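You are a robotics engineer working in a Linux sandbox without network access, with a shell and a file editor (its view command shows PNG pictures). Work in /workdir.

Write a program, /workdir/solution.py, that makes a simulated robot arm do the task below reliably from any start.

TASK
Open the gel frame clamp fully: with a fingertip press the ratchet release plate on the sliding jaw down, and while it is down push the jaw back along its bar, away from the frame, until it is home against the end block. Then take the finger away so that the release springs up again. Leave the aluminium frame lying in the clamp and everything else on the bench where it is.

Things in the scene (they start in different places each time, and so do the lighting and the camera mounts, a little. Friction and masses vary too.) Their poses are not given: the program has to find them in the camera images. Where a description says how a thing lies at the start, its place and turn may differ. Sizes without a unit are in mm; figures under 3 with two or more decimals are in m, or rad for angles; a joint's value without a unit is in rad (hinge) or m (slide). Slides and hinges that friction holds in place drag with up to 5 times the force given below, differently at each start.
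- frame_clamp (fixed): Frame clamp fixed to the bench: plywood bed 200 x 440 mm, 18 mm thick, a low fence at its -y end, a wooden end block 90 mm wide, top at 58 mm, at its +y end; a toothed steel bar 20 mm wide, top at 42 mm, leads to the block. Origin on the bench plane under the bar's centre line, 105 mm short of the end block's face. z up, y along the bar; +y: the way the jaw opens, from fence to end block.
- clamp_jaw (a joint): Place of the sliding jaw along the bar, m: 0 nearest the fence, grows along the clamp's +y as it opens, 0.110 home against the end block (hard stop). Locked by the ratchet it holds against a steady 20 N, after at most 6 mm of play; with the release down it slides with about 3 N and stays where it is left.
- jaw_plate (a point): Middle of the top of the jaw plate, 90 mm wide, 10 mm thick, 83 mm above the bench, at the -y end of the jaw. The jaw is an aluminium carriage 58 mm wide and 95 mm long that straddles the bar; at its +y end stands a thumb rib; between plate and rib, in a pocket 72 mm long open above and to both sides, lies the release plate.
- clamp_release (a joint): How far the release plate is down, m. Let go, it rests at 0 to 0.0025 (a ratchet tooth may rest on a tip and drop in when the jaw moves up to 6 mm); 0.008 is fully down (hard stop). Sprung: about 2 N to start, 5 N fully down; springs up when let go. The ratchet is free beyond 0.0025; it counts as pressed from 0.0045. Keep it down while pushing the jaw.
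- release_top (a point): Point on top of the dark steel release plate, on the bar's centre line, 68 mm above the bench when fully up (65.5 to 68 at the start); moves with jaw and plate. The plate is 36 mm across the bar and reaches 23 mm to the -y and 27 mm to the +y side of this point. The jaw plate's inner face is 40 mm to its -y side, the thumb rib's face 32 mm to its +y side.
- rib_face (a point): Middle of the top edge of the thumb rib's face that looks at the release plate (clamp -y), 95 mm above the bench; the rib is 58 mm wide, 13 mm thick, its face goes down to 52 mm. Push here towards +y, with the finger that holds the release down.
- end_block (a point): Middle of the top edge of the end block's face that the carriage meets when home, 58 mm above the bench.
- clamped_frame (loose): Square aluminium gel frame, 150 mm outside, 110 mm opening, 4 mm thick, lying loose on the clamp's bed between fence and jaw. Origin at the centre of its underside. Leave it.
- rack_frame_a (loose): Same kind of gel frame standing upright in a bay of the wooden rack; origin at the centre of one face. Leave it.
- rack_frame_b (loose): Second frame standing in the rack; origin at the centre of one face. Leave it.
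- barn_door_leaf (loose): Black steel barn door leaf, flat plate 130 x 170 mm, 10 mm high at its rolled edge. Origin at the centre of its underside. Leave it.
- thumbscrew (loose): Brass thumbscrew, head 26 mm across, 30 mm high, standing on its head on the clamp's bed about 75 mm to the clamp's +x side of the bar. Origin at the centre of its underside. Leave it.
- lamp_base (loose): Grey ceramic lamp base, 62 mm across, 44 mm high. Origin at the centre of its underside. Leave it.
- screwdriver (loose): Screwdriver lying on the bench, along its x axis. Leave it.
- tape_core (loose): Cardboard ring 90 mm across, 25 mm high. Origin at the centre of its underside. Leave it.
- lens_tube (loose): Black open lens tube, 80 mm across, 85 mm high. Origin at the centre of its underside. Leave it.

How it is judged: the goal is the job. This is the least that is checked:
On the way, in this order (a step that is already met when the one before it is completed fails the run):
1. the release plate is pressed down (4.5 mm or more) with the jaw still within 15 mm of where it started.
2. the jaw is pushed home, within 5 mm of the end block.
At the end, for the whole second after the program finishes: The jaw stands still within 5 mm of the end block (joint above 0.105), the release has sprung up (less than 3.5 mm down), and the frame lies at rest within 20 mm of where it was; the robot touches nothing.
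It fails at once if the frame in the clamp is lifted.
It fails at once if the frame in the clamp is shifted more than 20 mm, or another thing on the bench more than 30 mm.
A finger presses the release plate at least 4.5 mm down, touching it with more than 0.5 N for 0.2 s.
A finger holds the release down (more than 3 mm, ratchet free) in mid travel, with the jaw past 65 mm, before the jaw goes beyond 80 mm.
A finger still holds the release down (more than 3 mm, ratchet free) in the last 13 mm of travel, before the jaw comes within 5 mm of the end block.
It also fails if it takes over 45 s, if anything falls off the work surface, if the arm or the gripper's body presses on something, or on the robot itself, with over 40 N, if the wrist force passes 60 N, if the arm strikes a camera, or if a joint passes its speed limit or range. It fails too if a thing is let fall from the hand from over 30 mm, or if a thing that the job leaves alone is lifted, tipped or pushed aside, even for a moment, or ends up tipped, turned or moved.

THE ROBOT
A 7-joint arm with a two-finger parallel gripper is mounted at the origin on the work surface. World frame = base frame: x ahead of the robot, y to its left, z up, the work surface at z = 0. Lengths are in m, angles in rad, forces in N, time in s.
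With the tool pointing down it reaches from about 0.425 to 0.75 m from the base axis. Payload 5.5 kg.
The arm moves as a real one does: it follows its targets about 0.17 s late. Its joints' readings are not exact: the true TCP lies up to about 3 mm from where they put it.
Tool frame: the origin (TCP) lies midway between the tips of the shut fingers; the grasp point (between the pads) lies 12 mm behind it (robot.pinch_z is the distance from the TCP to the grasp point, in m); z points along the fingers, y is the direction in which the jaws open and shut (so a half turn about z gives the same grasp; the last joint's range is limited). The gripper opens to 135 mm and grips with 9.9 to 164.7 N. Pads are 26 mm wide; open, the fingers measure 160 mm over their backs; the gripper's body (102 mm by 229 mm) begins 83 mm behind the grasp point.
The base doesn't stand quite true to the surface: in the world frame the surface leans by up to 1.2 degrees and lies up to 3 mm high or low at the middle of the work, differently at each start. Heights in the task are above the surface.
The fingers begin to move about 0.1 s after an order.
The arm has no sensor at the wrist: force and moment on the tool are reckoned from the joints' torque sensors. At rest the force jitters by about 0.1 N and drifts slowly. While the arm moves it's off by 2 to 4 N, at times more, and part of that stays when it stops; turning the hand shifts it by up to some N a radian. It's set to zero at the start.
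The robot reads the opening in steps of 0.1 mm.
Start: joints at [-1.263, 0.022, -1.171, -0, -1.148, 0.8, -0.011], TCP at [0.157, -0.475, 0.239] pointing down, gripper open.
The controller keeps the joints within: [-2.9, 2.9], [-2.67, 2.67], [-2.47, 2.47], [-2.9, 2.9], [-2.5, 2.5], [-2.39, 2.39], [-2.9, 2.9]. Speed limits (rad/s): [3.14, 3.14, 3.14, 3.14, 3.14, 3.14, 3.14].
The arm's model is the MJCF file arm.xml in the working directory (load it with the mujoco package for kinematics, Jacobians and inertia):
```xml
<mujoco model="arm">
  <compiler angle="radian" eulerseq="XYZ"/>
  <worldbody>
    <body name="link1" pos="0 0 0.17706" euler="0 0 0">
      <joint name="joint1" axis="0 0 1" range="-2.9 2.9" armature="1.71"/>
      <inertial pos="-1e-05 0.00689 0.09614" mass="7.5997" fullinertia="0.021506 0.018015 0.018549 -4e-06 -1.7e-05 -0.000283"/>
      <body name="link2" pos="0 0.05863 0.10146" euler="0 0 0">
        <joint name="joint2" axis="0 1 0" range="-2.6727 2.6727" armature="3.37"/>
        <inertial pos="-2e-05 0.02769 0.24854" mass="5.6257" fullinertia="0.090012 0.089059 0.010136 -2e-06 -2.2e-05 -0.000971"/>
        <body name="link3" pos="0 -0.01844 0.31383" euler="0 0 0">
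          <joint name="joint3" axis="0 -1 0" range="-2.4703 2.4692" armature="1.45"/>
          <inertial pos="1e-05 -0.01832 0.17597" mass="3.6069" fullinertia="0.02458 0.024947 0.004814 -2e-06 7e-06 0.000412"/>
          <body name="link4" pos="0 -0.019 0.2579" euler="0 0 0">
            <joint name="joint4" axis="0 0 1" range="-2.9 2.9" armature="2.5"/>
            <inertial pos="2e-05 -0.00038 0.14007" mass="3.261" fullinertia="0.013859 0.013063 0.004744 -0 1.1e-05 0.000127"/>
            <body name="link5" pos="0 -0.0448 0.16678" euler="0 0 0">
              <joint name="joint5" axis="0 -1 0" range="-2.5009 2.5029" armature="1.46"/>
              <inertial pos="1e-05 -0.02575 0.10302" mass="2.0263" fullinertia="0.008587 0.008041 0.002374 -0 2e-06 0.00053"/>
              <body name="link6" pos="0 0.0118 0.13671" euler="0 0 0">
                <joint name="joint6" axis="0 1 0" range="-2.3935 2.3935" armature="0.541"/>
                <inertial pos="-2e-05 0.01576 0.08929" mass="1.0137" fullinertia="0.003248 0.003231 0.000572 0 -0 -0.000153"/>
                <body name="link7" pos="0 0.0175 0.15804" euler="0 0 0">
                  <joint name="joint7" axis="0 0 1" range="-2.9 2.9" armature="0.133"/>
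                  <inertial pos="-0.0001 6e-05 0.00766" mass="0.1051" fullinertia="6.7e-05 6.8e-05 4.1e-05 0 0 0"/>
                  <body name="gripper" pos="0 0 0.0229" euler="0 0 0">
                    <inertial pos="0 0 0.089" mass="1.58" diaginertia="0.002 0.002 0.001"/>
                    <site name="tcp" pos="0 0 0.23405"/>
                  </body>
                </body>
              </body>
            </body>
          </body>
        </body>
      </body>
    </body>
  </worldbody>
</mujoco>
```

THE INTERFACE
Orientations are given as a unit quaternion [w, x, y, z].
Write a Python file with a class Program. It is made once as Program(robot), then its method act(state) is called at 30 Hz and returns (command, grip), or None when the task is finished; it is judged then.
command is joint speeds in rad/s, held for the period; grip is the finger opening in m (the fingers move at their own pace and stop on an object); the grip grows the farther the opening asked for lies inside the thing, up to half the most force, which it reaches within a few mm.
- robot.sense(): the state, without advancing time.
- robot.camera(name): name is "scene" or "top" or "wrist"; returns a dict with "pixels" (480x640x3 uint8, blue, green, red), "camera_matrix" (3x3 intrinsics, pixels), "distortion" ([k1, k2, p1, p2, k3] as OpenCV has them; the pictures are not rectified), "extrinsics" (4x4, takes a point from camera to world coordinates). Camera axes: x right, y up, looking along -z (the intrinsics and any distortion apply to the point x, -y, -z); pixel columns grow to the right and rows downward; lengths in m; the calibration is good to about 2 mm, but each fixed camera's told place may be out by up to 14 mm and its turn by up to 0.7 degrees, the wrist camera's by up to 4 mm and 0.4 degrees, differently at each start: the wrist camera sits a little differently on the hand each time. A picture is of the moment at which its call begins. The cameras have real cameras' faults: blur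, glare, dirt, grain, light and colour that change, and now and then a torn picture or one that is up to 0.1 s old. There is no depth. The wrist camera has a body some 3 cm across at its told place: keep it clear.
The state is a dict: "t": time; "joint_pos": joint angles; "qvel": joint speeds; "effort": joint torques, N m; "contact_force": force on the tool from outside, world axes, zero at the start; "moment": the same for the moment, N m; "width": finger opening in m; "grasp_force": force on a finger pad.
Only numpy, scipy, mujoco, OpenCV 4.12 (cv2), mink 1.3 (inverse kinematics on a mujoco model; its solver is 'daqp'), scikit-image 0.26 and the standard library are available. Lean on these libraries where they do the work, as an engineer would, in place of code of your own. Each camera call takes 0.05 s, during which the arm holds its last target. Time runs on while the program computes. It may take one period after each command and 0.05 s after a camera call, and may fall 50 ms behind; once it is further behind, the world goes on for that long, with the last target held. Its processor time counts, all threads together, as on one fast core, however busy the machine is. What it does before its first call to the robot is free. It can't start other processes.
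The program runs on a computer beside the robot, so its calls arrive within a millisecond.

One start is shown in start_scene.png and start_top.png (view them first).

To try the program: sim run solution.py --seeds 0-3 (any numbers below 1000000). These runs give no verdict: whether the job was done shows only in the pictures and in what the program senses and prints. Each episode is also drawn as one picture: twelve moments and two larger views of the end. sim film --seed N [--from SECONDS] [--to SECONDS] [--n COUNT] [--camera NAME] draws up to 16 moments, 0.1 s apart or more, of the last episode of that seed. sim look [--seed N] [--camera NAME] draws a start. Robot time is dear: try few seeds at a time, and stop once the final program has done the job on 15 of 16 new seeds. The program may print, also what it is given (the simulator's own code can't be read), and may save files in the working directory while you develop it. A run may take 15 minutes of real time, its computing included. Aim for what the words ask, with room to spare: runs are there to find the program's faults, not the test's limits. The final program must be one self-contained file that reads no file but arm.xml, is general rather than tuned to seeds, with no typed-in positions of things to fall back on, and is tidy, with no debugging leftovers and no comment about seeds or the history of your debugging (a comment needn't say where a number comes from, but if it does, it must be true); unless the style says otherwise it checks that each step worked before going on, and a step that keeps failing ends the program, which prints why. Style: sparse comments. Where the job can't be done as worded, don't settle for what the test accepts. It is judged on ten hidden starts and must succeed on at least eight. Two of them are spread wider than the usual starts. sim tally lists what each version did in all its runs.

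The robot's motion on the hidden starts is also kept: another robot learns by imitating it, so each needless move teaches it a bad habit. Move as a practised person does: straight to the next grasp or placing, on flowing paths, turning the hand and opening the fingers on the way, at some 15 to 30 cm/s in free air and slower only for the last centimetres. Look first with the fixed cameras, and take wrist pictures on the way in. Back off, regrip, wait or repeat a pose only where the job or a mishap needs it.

View /workdir/start_scene.png

View /workdir/start_top.png

```bash
cd /workdir; ls -la; sim --help; sim run --help; sim look --help; sim film --help; nproc
```

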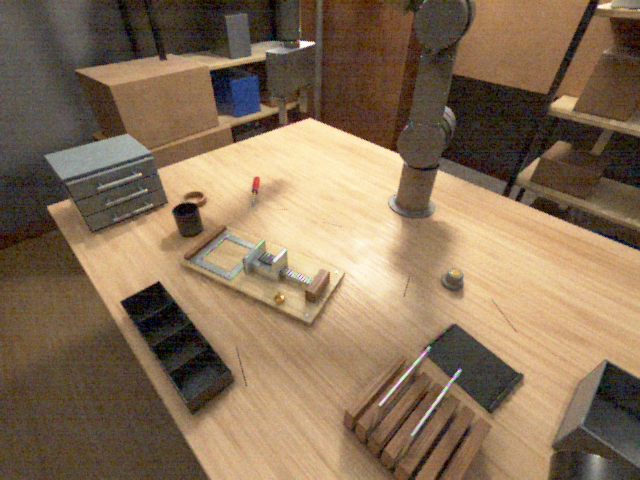

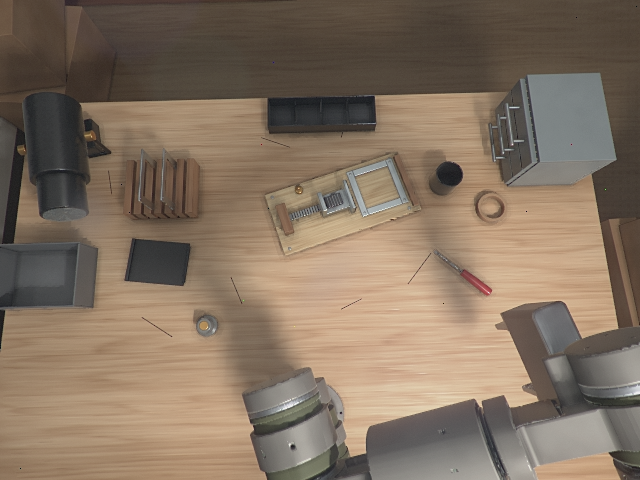

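```text
total 924
drwxr-xr-x  3 agent agent   4096 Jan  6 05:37 .
drwxr-xr-x 23 root  root    4096 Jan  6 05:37 ..
-rw-r--r--  1 agent agent   2418 Jan  1  1970 arm.xml
drwxr-xr-x  2 agent agent   4096 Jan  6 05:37 pics
-rw-r--r--  1 agent agent 539435 Jan  1  1970 start_scene.png
-rw-r--r--  1 agent agent 386379 Jan  1  1970 start_top.png
usage: sim [-h] {run,look,film,tally} ...

positional arguments:
  {run,look,film,tally}

options:
  -h, --help            show this help message and exit
usage: sim run [-h] [--seeds SEEDS] [--film] program

positional arguments:
  program

options:
  -h, --help     show this help message and exit
  --seeds SEEDS
  --film
usage: sim look [-h] [--seed SEED] [--camera CAMERA]

options:
  -h, --help       show this help message and exit
  --seed SEED
  --camera CAMERA
usage: sim film [-h] [--seed SEED] [--from START] [--to STOP] [--n N]
                [--camera CAMERA]

options:
  -h, --help       show this help message and exit
  --seed SEED
  --from START
  --to STOP
  --n N
  --camera CAMERA
4
```

```bash
cd /workdir; for s in 0 1 2 3 4 5; do sim look --seed $s --camera top; done; sim look --seed 0 --camera wrist; sim look --seed 1 --camera scene; ls -la pics; sim tally
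```

```text
picture: /workdir/pics/look_1.png
picture: /workdir/pics/look_2.png
picture: /workdir/pics/look_3.png
picture: /workdir/pics/look_4.png
picture: /workdir/pics/look_5.png
picture: /workdir/pics/look_6.png
picture: /workdir/pics/look_7.png
picture: /workdir/pics/look_8.png
total 3188
drwxr-xr-x 2 agent agent   4096 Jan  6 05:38 .
drwxr-xr-x 3 agent agent   4096 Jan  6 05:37 ..
-rw-r--r-- 1 agent agent 383036 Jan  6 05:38 look_1.png
-rw-r--r-- 1 agent agent 391064 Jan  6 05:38 look_2.png
-rw-r--r-- 1 agent agent 555295 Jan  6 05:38 look_3.png
-rw-r--r-- 1 agent agent 431050 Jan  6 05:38 look_4.png
-rw-r--r-- 1 agent agent 389132 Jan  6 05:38 look_5.png
-rw-r--r-- 1 agent agent 385054 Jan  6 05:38 look_6.png
-rw-r--r-- 1 agent agent 333840 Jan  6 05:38 look_7.png
-rw-r--r-- 1 agent agent 367116 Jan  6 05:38 look_8.png
no runs yet
```

```bash
cd /workdir; python -c "
import cv2,numpy as np
I=[cv2.imread(f'pics/look_{i}.png') for i in range(1,9)]
print([i.shape for i in I])
cv2.imwrite('m.png',np.vstack([np.hstack(I[0:3]),np.hstack(I[3:6]),np.hstack(I[6:8]+[I[7]*0])]))"
```

View /workdir/m.png

```text
[(480, 640, 3), (480, 640, 3), (480, 640, 3), (480, 640, 3), (480, 640, 3), (480, 640, 3), (480, 640, 3), (480, 640, 3)]
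```

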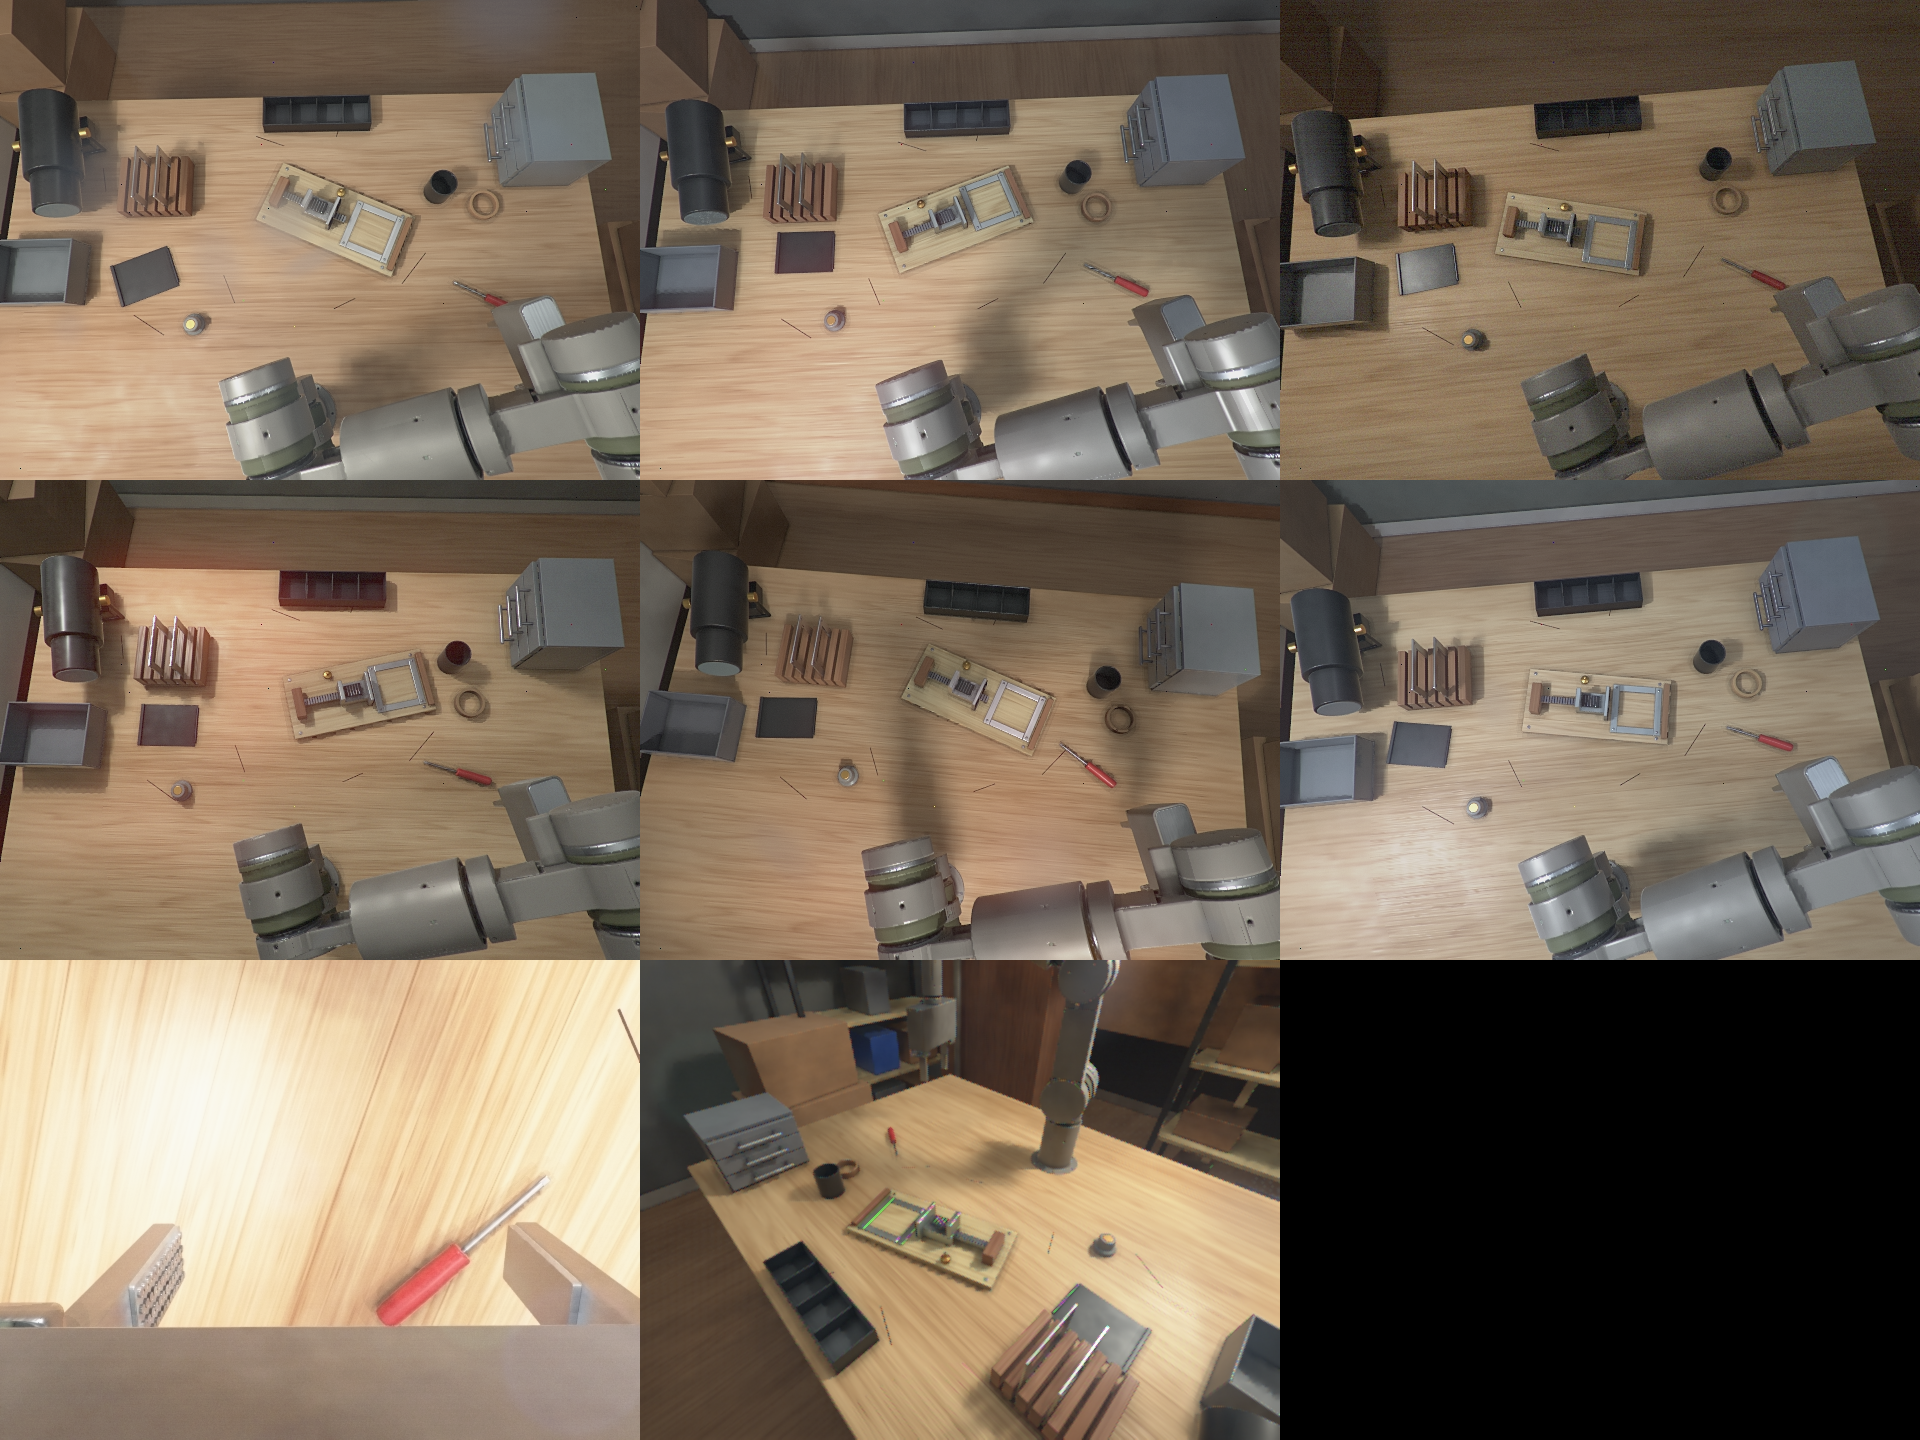

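```bash
cd /workdir; mkdir -p d; cat > grab.py <<'E'
import pickle, numpy as np, time
class Program:
    def __init__(s, robot):
        s.r=robot
    def act(s, st):
        d={n:s.r.camera(n) for n in ('top','scene','wrist')}
        d['st']=st
        np.set_printoptions(precision=4,suppress=True)
        for n in ('top','scene','wrist'):
            print(n,{k:v for k,v in d[n].items() if k!='pixels'})
        print(st, [a for a in dir(s.r) if a[0]!='_'], s.r.pinch_z)
        pickle.dump(d,open('d/g_%d.pkl'%(time.time()*1000),'wb'))
        return None
E
sim run grab.py --seeds 0-1; ls d pics
```

```text
seed 0: ran (1.45 s)
  peaks (forces smoothed over 0.04 s; joint_speed as a share of its limit): {'wrist_N': 0.03, 'joint_speed': 0.0}
  printed:
    top {'camera_matrix': array([[414.6067,   0.    , 319.5   ],
           [  0.    , 414.6067, 239.5   ],
           [  0.    ,   0.    ,   1.    ]]), 'distortion': array([-0.,  0.,  0.,  0.,  0.]), 'extrinsics': array([[-0.0297,  0.9755, -0.2178,  0.2266],
           [-0.9995, -0.032 , -0.0071, -0.0603],
           [-0.0139,  0.2175,  0.976 ,  1.2336],
           [ 0.    ,  0.    ,  0.    ,  1.    ]])}
    scene {'camera_matrix': array([[328.8,   0. , 319.5],
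           [  0. , 328.8, 239.5],
           [  0. ,   0. ,   1. ]]), 'distortion': array([-0.0076,  0.0103,  0.    ,  0.    ,  0.    ]), 'extrinsics': array([[-0.7322, -0.4475,  0.5135,  0.9604],
           [ 0.6808, -0.5053,  0.5303,  0.4817],
           [ 0.0221,  0.7379,  0.6746,  0.7387],
           [ 0.    ,  0.    ,  0.    ,  1.    ]])}
    wrist {'camera_matrix': array([[493.37,   0.  , 316.42],
           [  0.  , 493.37, 217.2 ],
           [  0.  ,   0.  ,   1.  ]]), 'distortion': array([0., 0., 0., 0., 0.]), 'extrinsics': array([[ 0.9495, -0.3031, -0.0817,  0.1205],
           [ 0.3139,  0.9165,  0.2479, -0.3999],
           [-0.0003, -0.261 ,  0.9653,  0.4323],
           [ 0.    ,  0.    ,  0.    ,  1.    ]])}
    {'t': 0.0, 'joint_pos': array([-1.2634,  0.023 , -1.1716,  0.0001, -1.1482,  0.8002, -0.0114]), 'qvel': array([-0.0029, -0.0012, -0.0025, -0.0003,  0.002 ,  0.0051,  0.0003]), 'effort': array([ -0.1775, -52.1299,  39.6357,  -1.6793,   4.1812,  -0.0743,
             0.0039]), 'contact_force': array([0., 0., 0.]), 'moment': array([-0.0043, -0.0027, -0.0064]), 'grasp_force': 0.0, 'width': 0.13516} ['MotionError', 'camera', 'pinch_z', 'sense'] 0.0115
seed 1: ran (1.45 s)
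  peaks (forces smoothed over 0.04 s; joint_speed as a share of its limit): {'wrist_N': 0.03, 'joint_speed': 0.0}
  printed:
    top {'camera_matrix': array([[414.6067,   0.    , 319.5   ],
           [  0.    , 414.6067, 239.5   ],
           [  0.    ,   0.    ,   1.    ]]), 'distortion': array([-0.,  0.,  0.,  0.,  0.]), 'extrinsics': array([[-0.0384,  0.9769, -0.2101,  0.2195],
           [-0.9992, -0.0403, -0.0049, -0.0316],
           [-0.0133,  0.2097,  0.9777,  1.2499],
           [ 0.    ,  0.    ,  0.    ,  1.    ]])}
    scene {'camera_matrix': array([[328.8,   0. , 319.5],
           [  0. , 328.8, 239.5],
           [  0. ,   0. ,   1. ]]), 'distortion': array([-0.0076,  0.0103,  0.    ,  0.    ,  0.    ]), 'extrinsics': array([[-0.7126, -0.4481,  0.5398,  0.9777],
           [ 0.7013, -0.4757,  0.5309,  0.4715],
           [ 0.0189,  0.7569,  0.6532,  0.6754],
           [ 0.    ,  0.    ,  0.    ,  1.    ]])}
    wrist {'camera_matrix': array([[493.37,   0.  , 316.42],
           [  0.  , 493.37, 217.2 ],
           [  0.  ,   0.  ,   1.  ]]), 'distortion': array([0., 0., 0., 0., 0.]), 'extrinsics': array([[ 0.9495, -0.3031, -0.0817,  0.1205],
           [ 0.3139,  0.9165,  0.2479, -0.3999],
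           [-0.0003, -0.2611,  0.9653,  0.4323],
           [ 0.    ,  0.    ,  0.    ,  1.    ]])}
    {'t': 0.0, 'joint_pos': array([-1.2634,  0.023 , -1.1716,  0.0001, -1.1482,  0.8002, -0.0114]), 'qvel': array([-0.0022, -0.0002,  0.0029,  0.0023,  0.0015,  0.0018,  0.0013]), 'effort': array([  0.6548, -40.2696,  47.1589,  -1.4853,   4.1224,  -0.035 ,
             0.0034]), 'contact_force': array([0., 0., 0.]), 'moment': array([ 0.0063, -0.0144,  0.0043]), 'grasp_force': 0.0, 'width': 0.13516} ['MotionError', 'camera', 'pinch_z', 'sense'] 0.0115
2 run
d:
g_1799213920539.pkl
g_1799213920584.pkl

pics:
look_1.png
look_2.png
look_3.png
look_4.png
look_5.png
look_6.png
look_7.png
look_8.png
```

```bash
cd /workdir; cat > t.py <<'E'
import pickle,glob,numpy as np,mujoco,cv2
np.set_printoptions(precision=4,suppress=True)
m=mujoco.MjModel.from_xml_path('arm.xml');d=mujoco.MjData(m)
out=[]
for f in sorted(glob.glob('d/g_*')):
    D=pickle.load(open(f,'rb'))
    d.qpos[:]=D['st']['joint_pos'];mujoco.mj_forward(m,d)
    T=np.eye(4);T[:3,:3]=d.site_xmat[0].reshape(3,3);T[:3,3]=d.site_xpos[0]
    print(T);print(np.linalg.inv(T)@D['wrist']['extrinsics'])
    c=D['top'];E=np.linalg.inv(c['extrinsics'])
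    X,Y=np.meshgrid(np.arange(.85,.3,-.0007),np.arange(.35,-.35,-.0007),indexing='ij')
    row=[]
    for n in('top','scene'):
        c=D[n];E=np.linalg.inv(c['extrinsics'])
        P=np.stack([X,Y,X*0+.018],-1)@E[:3,:3].T+E[:3,3];K=c['camera_matrix']
        u=K[0,0]*P[...,0]/-P[...,2]+K[0,2];v=K[0,0]*-P[...,1]/-P[...,2]+K[1,2]
        row.append(cv2.remap(c['pixels'],u.astype('f4'),v.astype('f4'),cv2.INTER_CUBIC))
    out.append(np.hstack(row))
cv2.imwrite('m.png',np.vstack(out))
E
python t.py
```

View /workdir/m.png

```text
[[-0.3134  0.9496 -0.0003  0.1566]
 [ 0.9496  0.3134  0.0013 -0.4745]
 [ 0.0013  0.0001 -1.      0.238 ]
 [ 0.      0.      0.      1.    ]]
[[ 0.0005  0.965   0.2623  0.0824]
 [ 1.     -0.0005  0.0002 -0.0109]
 [ 0.0003  0.2623 -0.965  -0.1943]
 [ 0.      0.      0.      1.    ]]
[[-0.3134  0.9496 -0.0003  0.1566]
 [ 0.9496  0.3134  0.0013 -0.4745]
 [ 0.0013  0.0001 -1.      0.238 ]
 [ 0.      0.      0.      1.    ]]
[[ 0.0005  0.965   0.2623  0.0824]
 [ 1.     -0.0005  0.0002 -0.0109]
 [ 0.0003  0.2623 -0.965  -0.1943]
 [ 0.      0.      0.      1.    ]]
```

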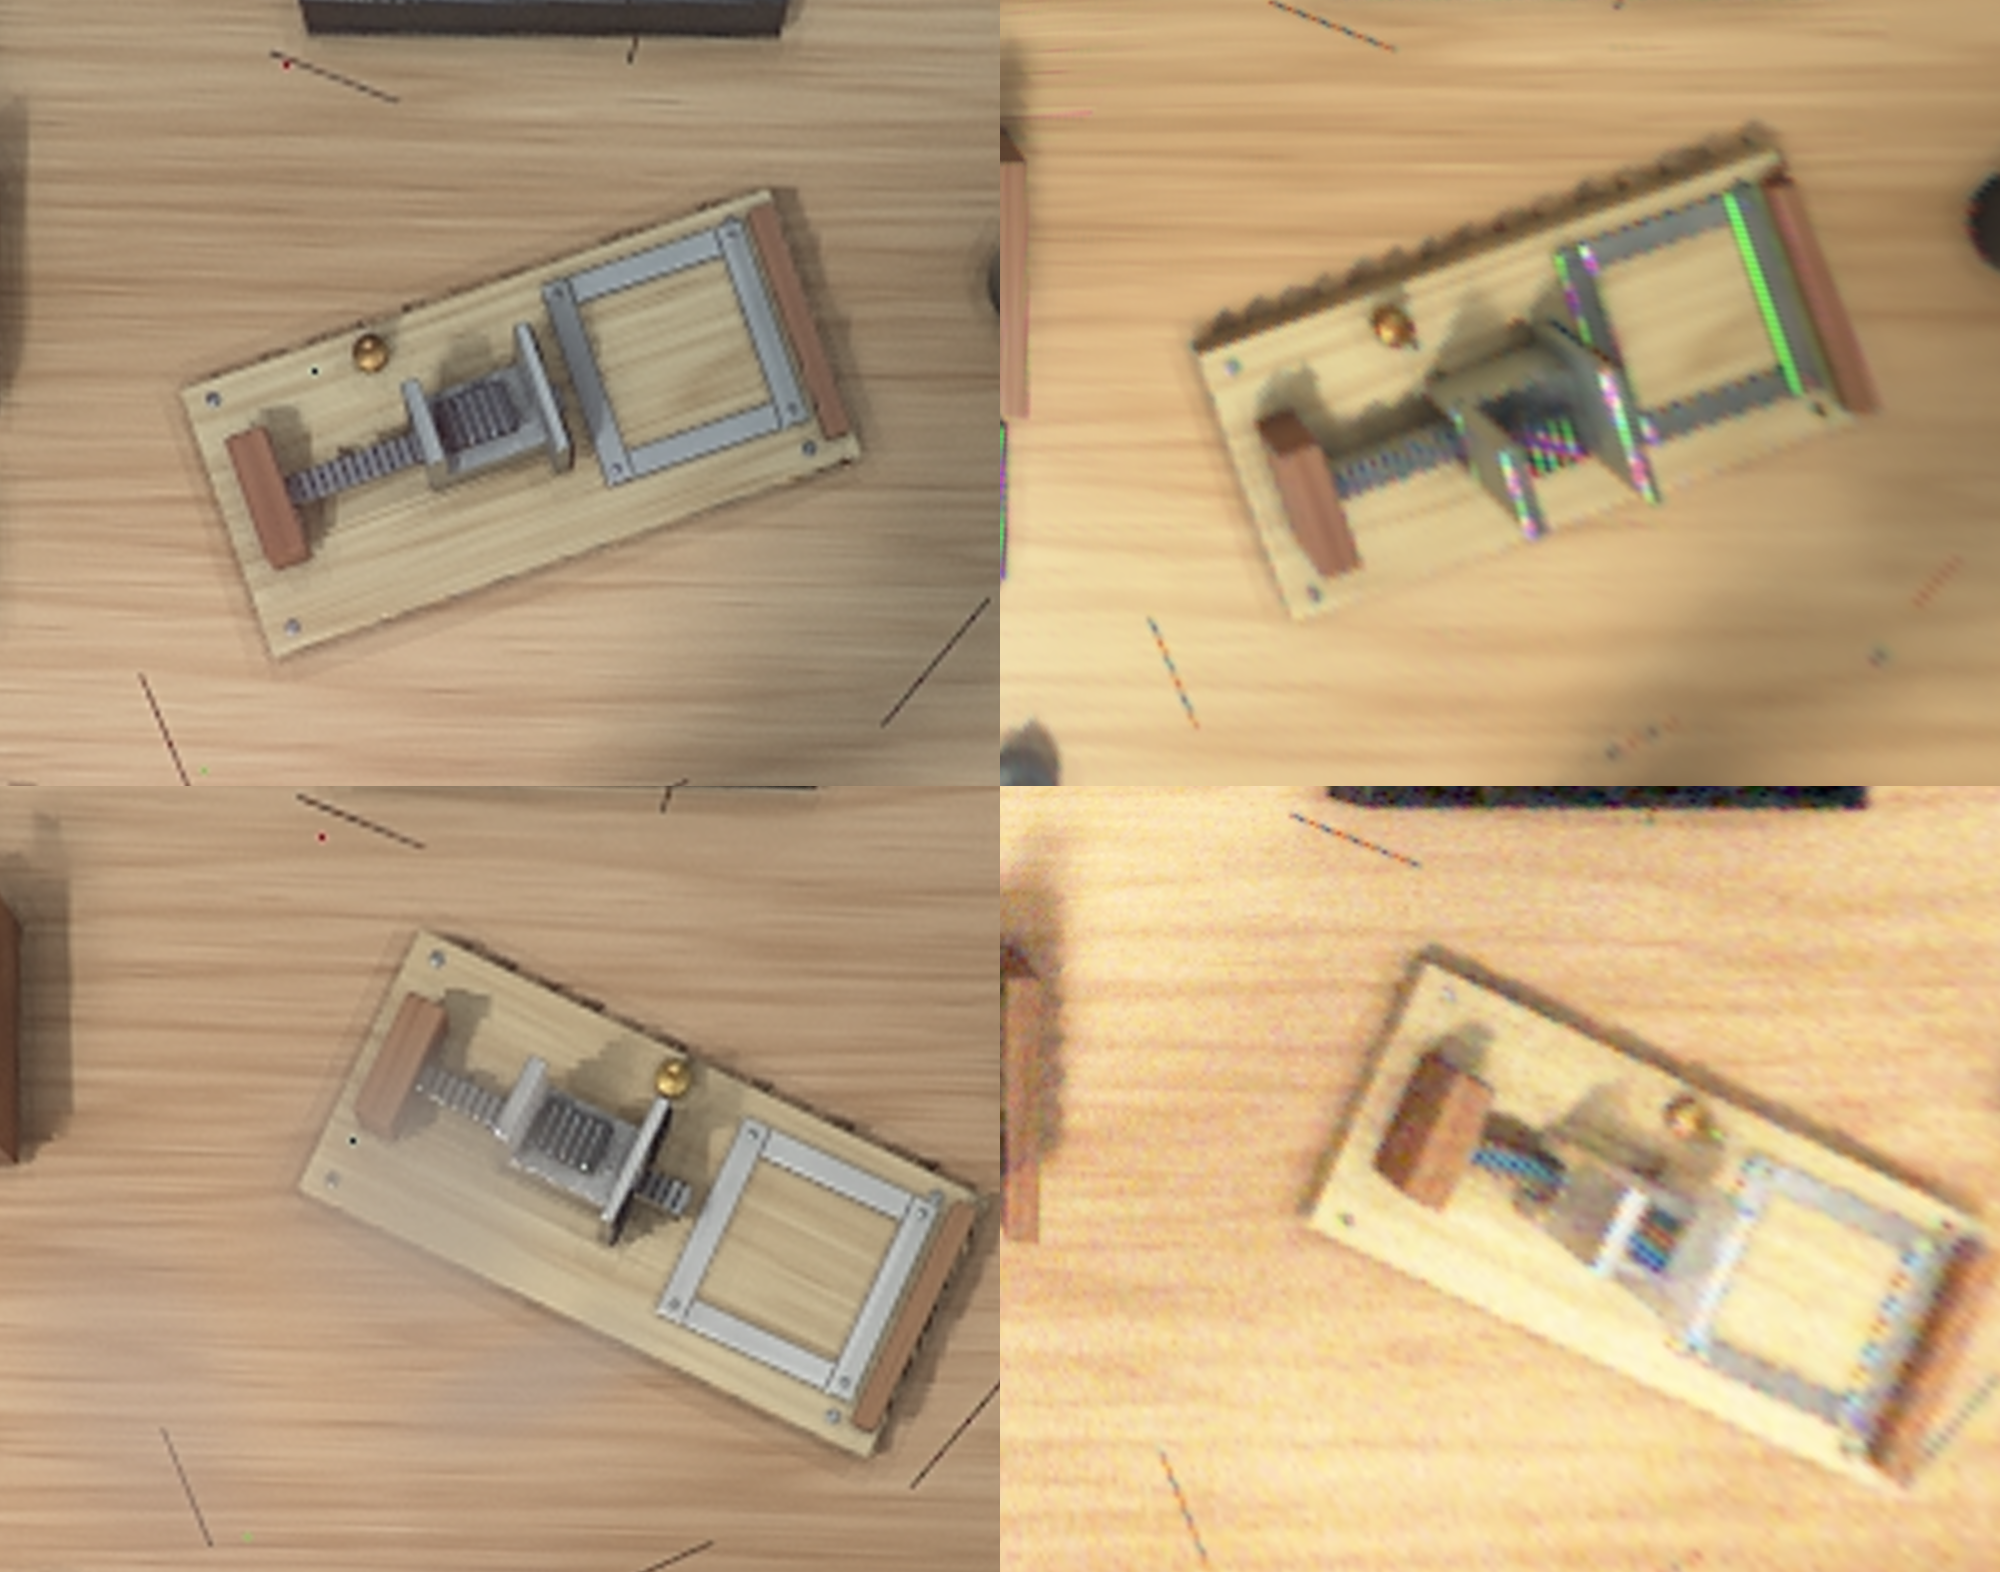

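```bash
cd /workdir; mkdir -p tops; for s in $(seq 100 139); do p=$(sim look --seed $s --camera top | awk '{print $2}'); mv $p tops/$s.png; done
cat > coarse.py <<'E'
import numpy as np, cv2
def project(cam, P):
    E=cam['extrinsics']; c=(P-E[:3,3])@E[:3,:3]
    x,y=c[...,0]/-c[...,2], c[...,1]/c[...,2]
    K=cam['camera_matrix']
    return np.stack([K[0,0]*x+K[0,2],K[1,1]*y+K[1,2]],-1)
# x half width, y0, y1, top z, (log brightness, red, blue) relative to the bench
PAINT=[(.1,-.28,.16,.018,(0.0,-.5,0)),(.075,-.257,-.107,.022,(-.3,-1.2,2)),(.055,-.237,-.127,.022,(0,-.5,0)),
 (.09,-.278,-.26,.034,(-1,1.5,0)),(.01,-.1,.105,.042,(-1,-1.2,2)),(.029,-.075,.02,.065,(-1,-1.2,2)),(.045,.105,.135,.058,(-1,1.5,0))]
def coarse(cam):
    res=.005
    xs=np.arange(.15,1.0,res); ys=np.arange(-.6,.6,res)
    X,Y=np.meshgrid(xs,ys,indexing='ij')
    uv=project(cam,np.stack([X,Y,X*0+.018],-1)).astype('f4')
    L=np.log(cv2.remap(cv2.GaussianBlur(cam['pixels'],(0,0),.7),uv,None,cv2.INTER_LINEAR,borderMode=cv2.BORDER_REPLICATE).astype('f4')+8)
    F=np.dstack([L.mean(2)/.35,(L[...,2]-L[...,1])/.1,(L[...,0]-(L[...,1]+L[...,2])/2)/.14])
    F=np.clip(F-cv2.GaussianBlur(F,(0,0),5),-1.5,1.5)
    eye=cam['extrinsics'][:3,3]; lean=(np.array([.57,0])-eye[:2])/eye[2]
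    out=[];n=52
    for yaw in np.radians(np.arange(-180,180,5)):
        T=np.zeros((2*n+1,2*n+1,3),'f4');R=np.array([[np.cos(yaw),-np.sin(yaw)],[np.sin(yaw),np.cos(yaw)]])
        for w,a,b,z,col in PAINT:
            p=(np.array([[-w,a],[w,a],[w,b],[-w,b]])+[0,.06])@R.T+lean*(z-.018)
            cv2.fillConvexPoly(T,np.round((p[:,::-1]/res+n)*16).astype('i4'),col,shift=4)
        T=cv2.GaussianBlur(T,(0,0),.8)-cv2.GaussianBlur(T,(0,0),5)
        S=cv2.matchTemplate(F,T,cv2.TM_CCORR)/(T*T).sum()
        _,s,_,(j,i)=cv2.minMaxLoc(S)
        out.append((s,yaw,*(np.array([xs[i+n],ys[j+n]])+R@[0,.06])))
    return sorted(out)[::-1]
if __name__=='__main__':
    import pickle,glob,time
    cam=pickle.load(open(sorted(glob.glob('d/g_*'))[0],'rb'))['top'];ims=[]
    for f in sorted(glob.glob('tops/*')):
        cam['pixels']=im=cv2.imread(f);t=time.process_time();o=coarse(cam);t=time.process_time()-t
        s,yaw,x,y=o[0];s2=[a for a in o if abs(np.angle(np.exp(1j*(a[1]-yaw))))>.4][0][0]
        print(f,'%.2f %.2f yaw %.0f %.3f %.3f t %.2f'%(s,s2,np.degrees(yaw),x,y,t))
        R=np.array([[np.cos(yaw),-np.sin(yaw)],[np.sin(yaw),np.cos(yaw)]])
        for w,a,b,z,col in (PAINT[0],PAINT[-1]):
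            p=np.array([[-w,a],[w,a],[w,b],[-w,b]])@R.T+[x,y]
            cv2.polylines(im,[project(cam,np.c_[p,[z]*4]).round().astype('i4')],True,(0,255,0))
        ims.append(im[120:310,210:450])
    cv2.imwrite('m.png',np.vstack([np.hstack(ims[i:i+8]) for i in range(0,40,8)]))
E
python coarse.py
```

View /workdir/m.png

```text
tops/100.png 0.88 0.55 yaw -35 0.609 0.094 t 0.26
tops/101.png 0.71 0.44 yaw -10 0.615 -0.106 t 0.26
tops/102.png 0.74 0.46 yaw -35 0.449 -0.026 t 0.26
tops/103.png 0.82 0.54 yaw 30 0.575 -0.048 t 0.26
tops/104.png 0.83 0.47 yaw -30 0.545 0.072 t 0.25
tops/105.png 0.59 0.40 yaw -20 0.636 0.056 t 0.25
tops/106.png 0.82 0.52 yaw -10 0.550 0.054 t 0.24
tops/107.png 0.94 0.49 yaw -15 0.586 -0.007 t 0.25
tops/108.png 0.42 0.28 yaw -30 0.540 0.092 t 0.25
tops/109.png 0.75 0.49 yaw -25 0.645 0.074 t 0.24
tops/110.png 0.75 0.41 yaw 0 0.675 -0.020 t 0.24
tops/111.png 0.92 0.56 yaw 25 0.450 -0.006 t 0.24
tops/112.png 0.73 0.49 yaw -20 0.581 0.041 t 0.24
tops/113.png 0.82 0.46 yaw 5 0.610 0.075 t 0.24
tops/114.png 0.76 0.52 yaw -5 0.680 0.090 t 0.24
tops/115.png 0.20 0.13 yaw 25 0.545 0.039 t 0.24
tops/116.png 0.63 0.38 yaw 5 0.530 0.080 t 0.25
tops/117.png 0.79 0.47 yaw 0 0.680 -0.070 t 0.25
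tops/118.png 0.79 0.44 yaw -10 0.605 0.014 t 0.24
tops/119.png 0.74 0.49 yaw -35 0.664 0.069 t 0.24
tops/120.png 0.78 0.40 yaw -10 0.550 -0.091 t 0.24
tops/121.png 0.80 0.45 yaw 0 0.505 -0.030 t 0.24
tops/122.png 0.68 0.48 yaw -40 0.654 -0.059 t 0.24
tops/123.png 0.47 0.28 yaw -15 0.661 -0.067 t 0.25
tops/124.png 0.77 0.48 yaw 25 0.500 0.134 t 0.25
tops/125.png 0.61 0.43 yaw -20 0.571 0.151 t 0.27
tops/126.png 0.60 0.31 yaw 30 0.530 0.067 t 0.24
tops/127.png 0.35 0.26 yaw 15 0.504 0.038 t 0.24
tops/128.png 0.85 0.43 yaw -10 0.520 -0.031 t 0.26
tops/129.png 0.83 0.50 yaw 10 0.655 0.089 t 0.28
tops/130.png 0.77 0.50 yaw -30 0.550 -0.023 t 0.29
tops/131.png 0.93 0.52 yaw -40 0.634 0.001 t 0.29
tops/132.png 0.80 0.50 yaw 20 0.539 0.111 t 0.28
tops/133.png 0.76 0.49 yaw -15 0.661 -0.032 t 0.29
tops/134.png 0.81 0.48 yaw -10 0.670 0.004 t 0.29
tops/135.png 0.71 0.46 yaw 25 0.570 -0.071 t 0.29
tops/136.png 0.83 0.52 yaw -15 0.611 0.058 t 0.30
tops/137.png 0.65 0.38 yaw -15 0.526 -0.052 t 0.29
tops/138.png 0.80 0.49 yaw 45 0.513 0.187 t 0.29
tops/139.png 0.56 0.33 yaw 5 0.455 0.165 t 0.29
```

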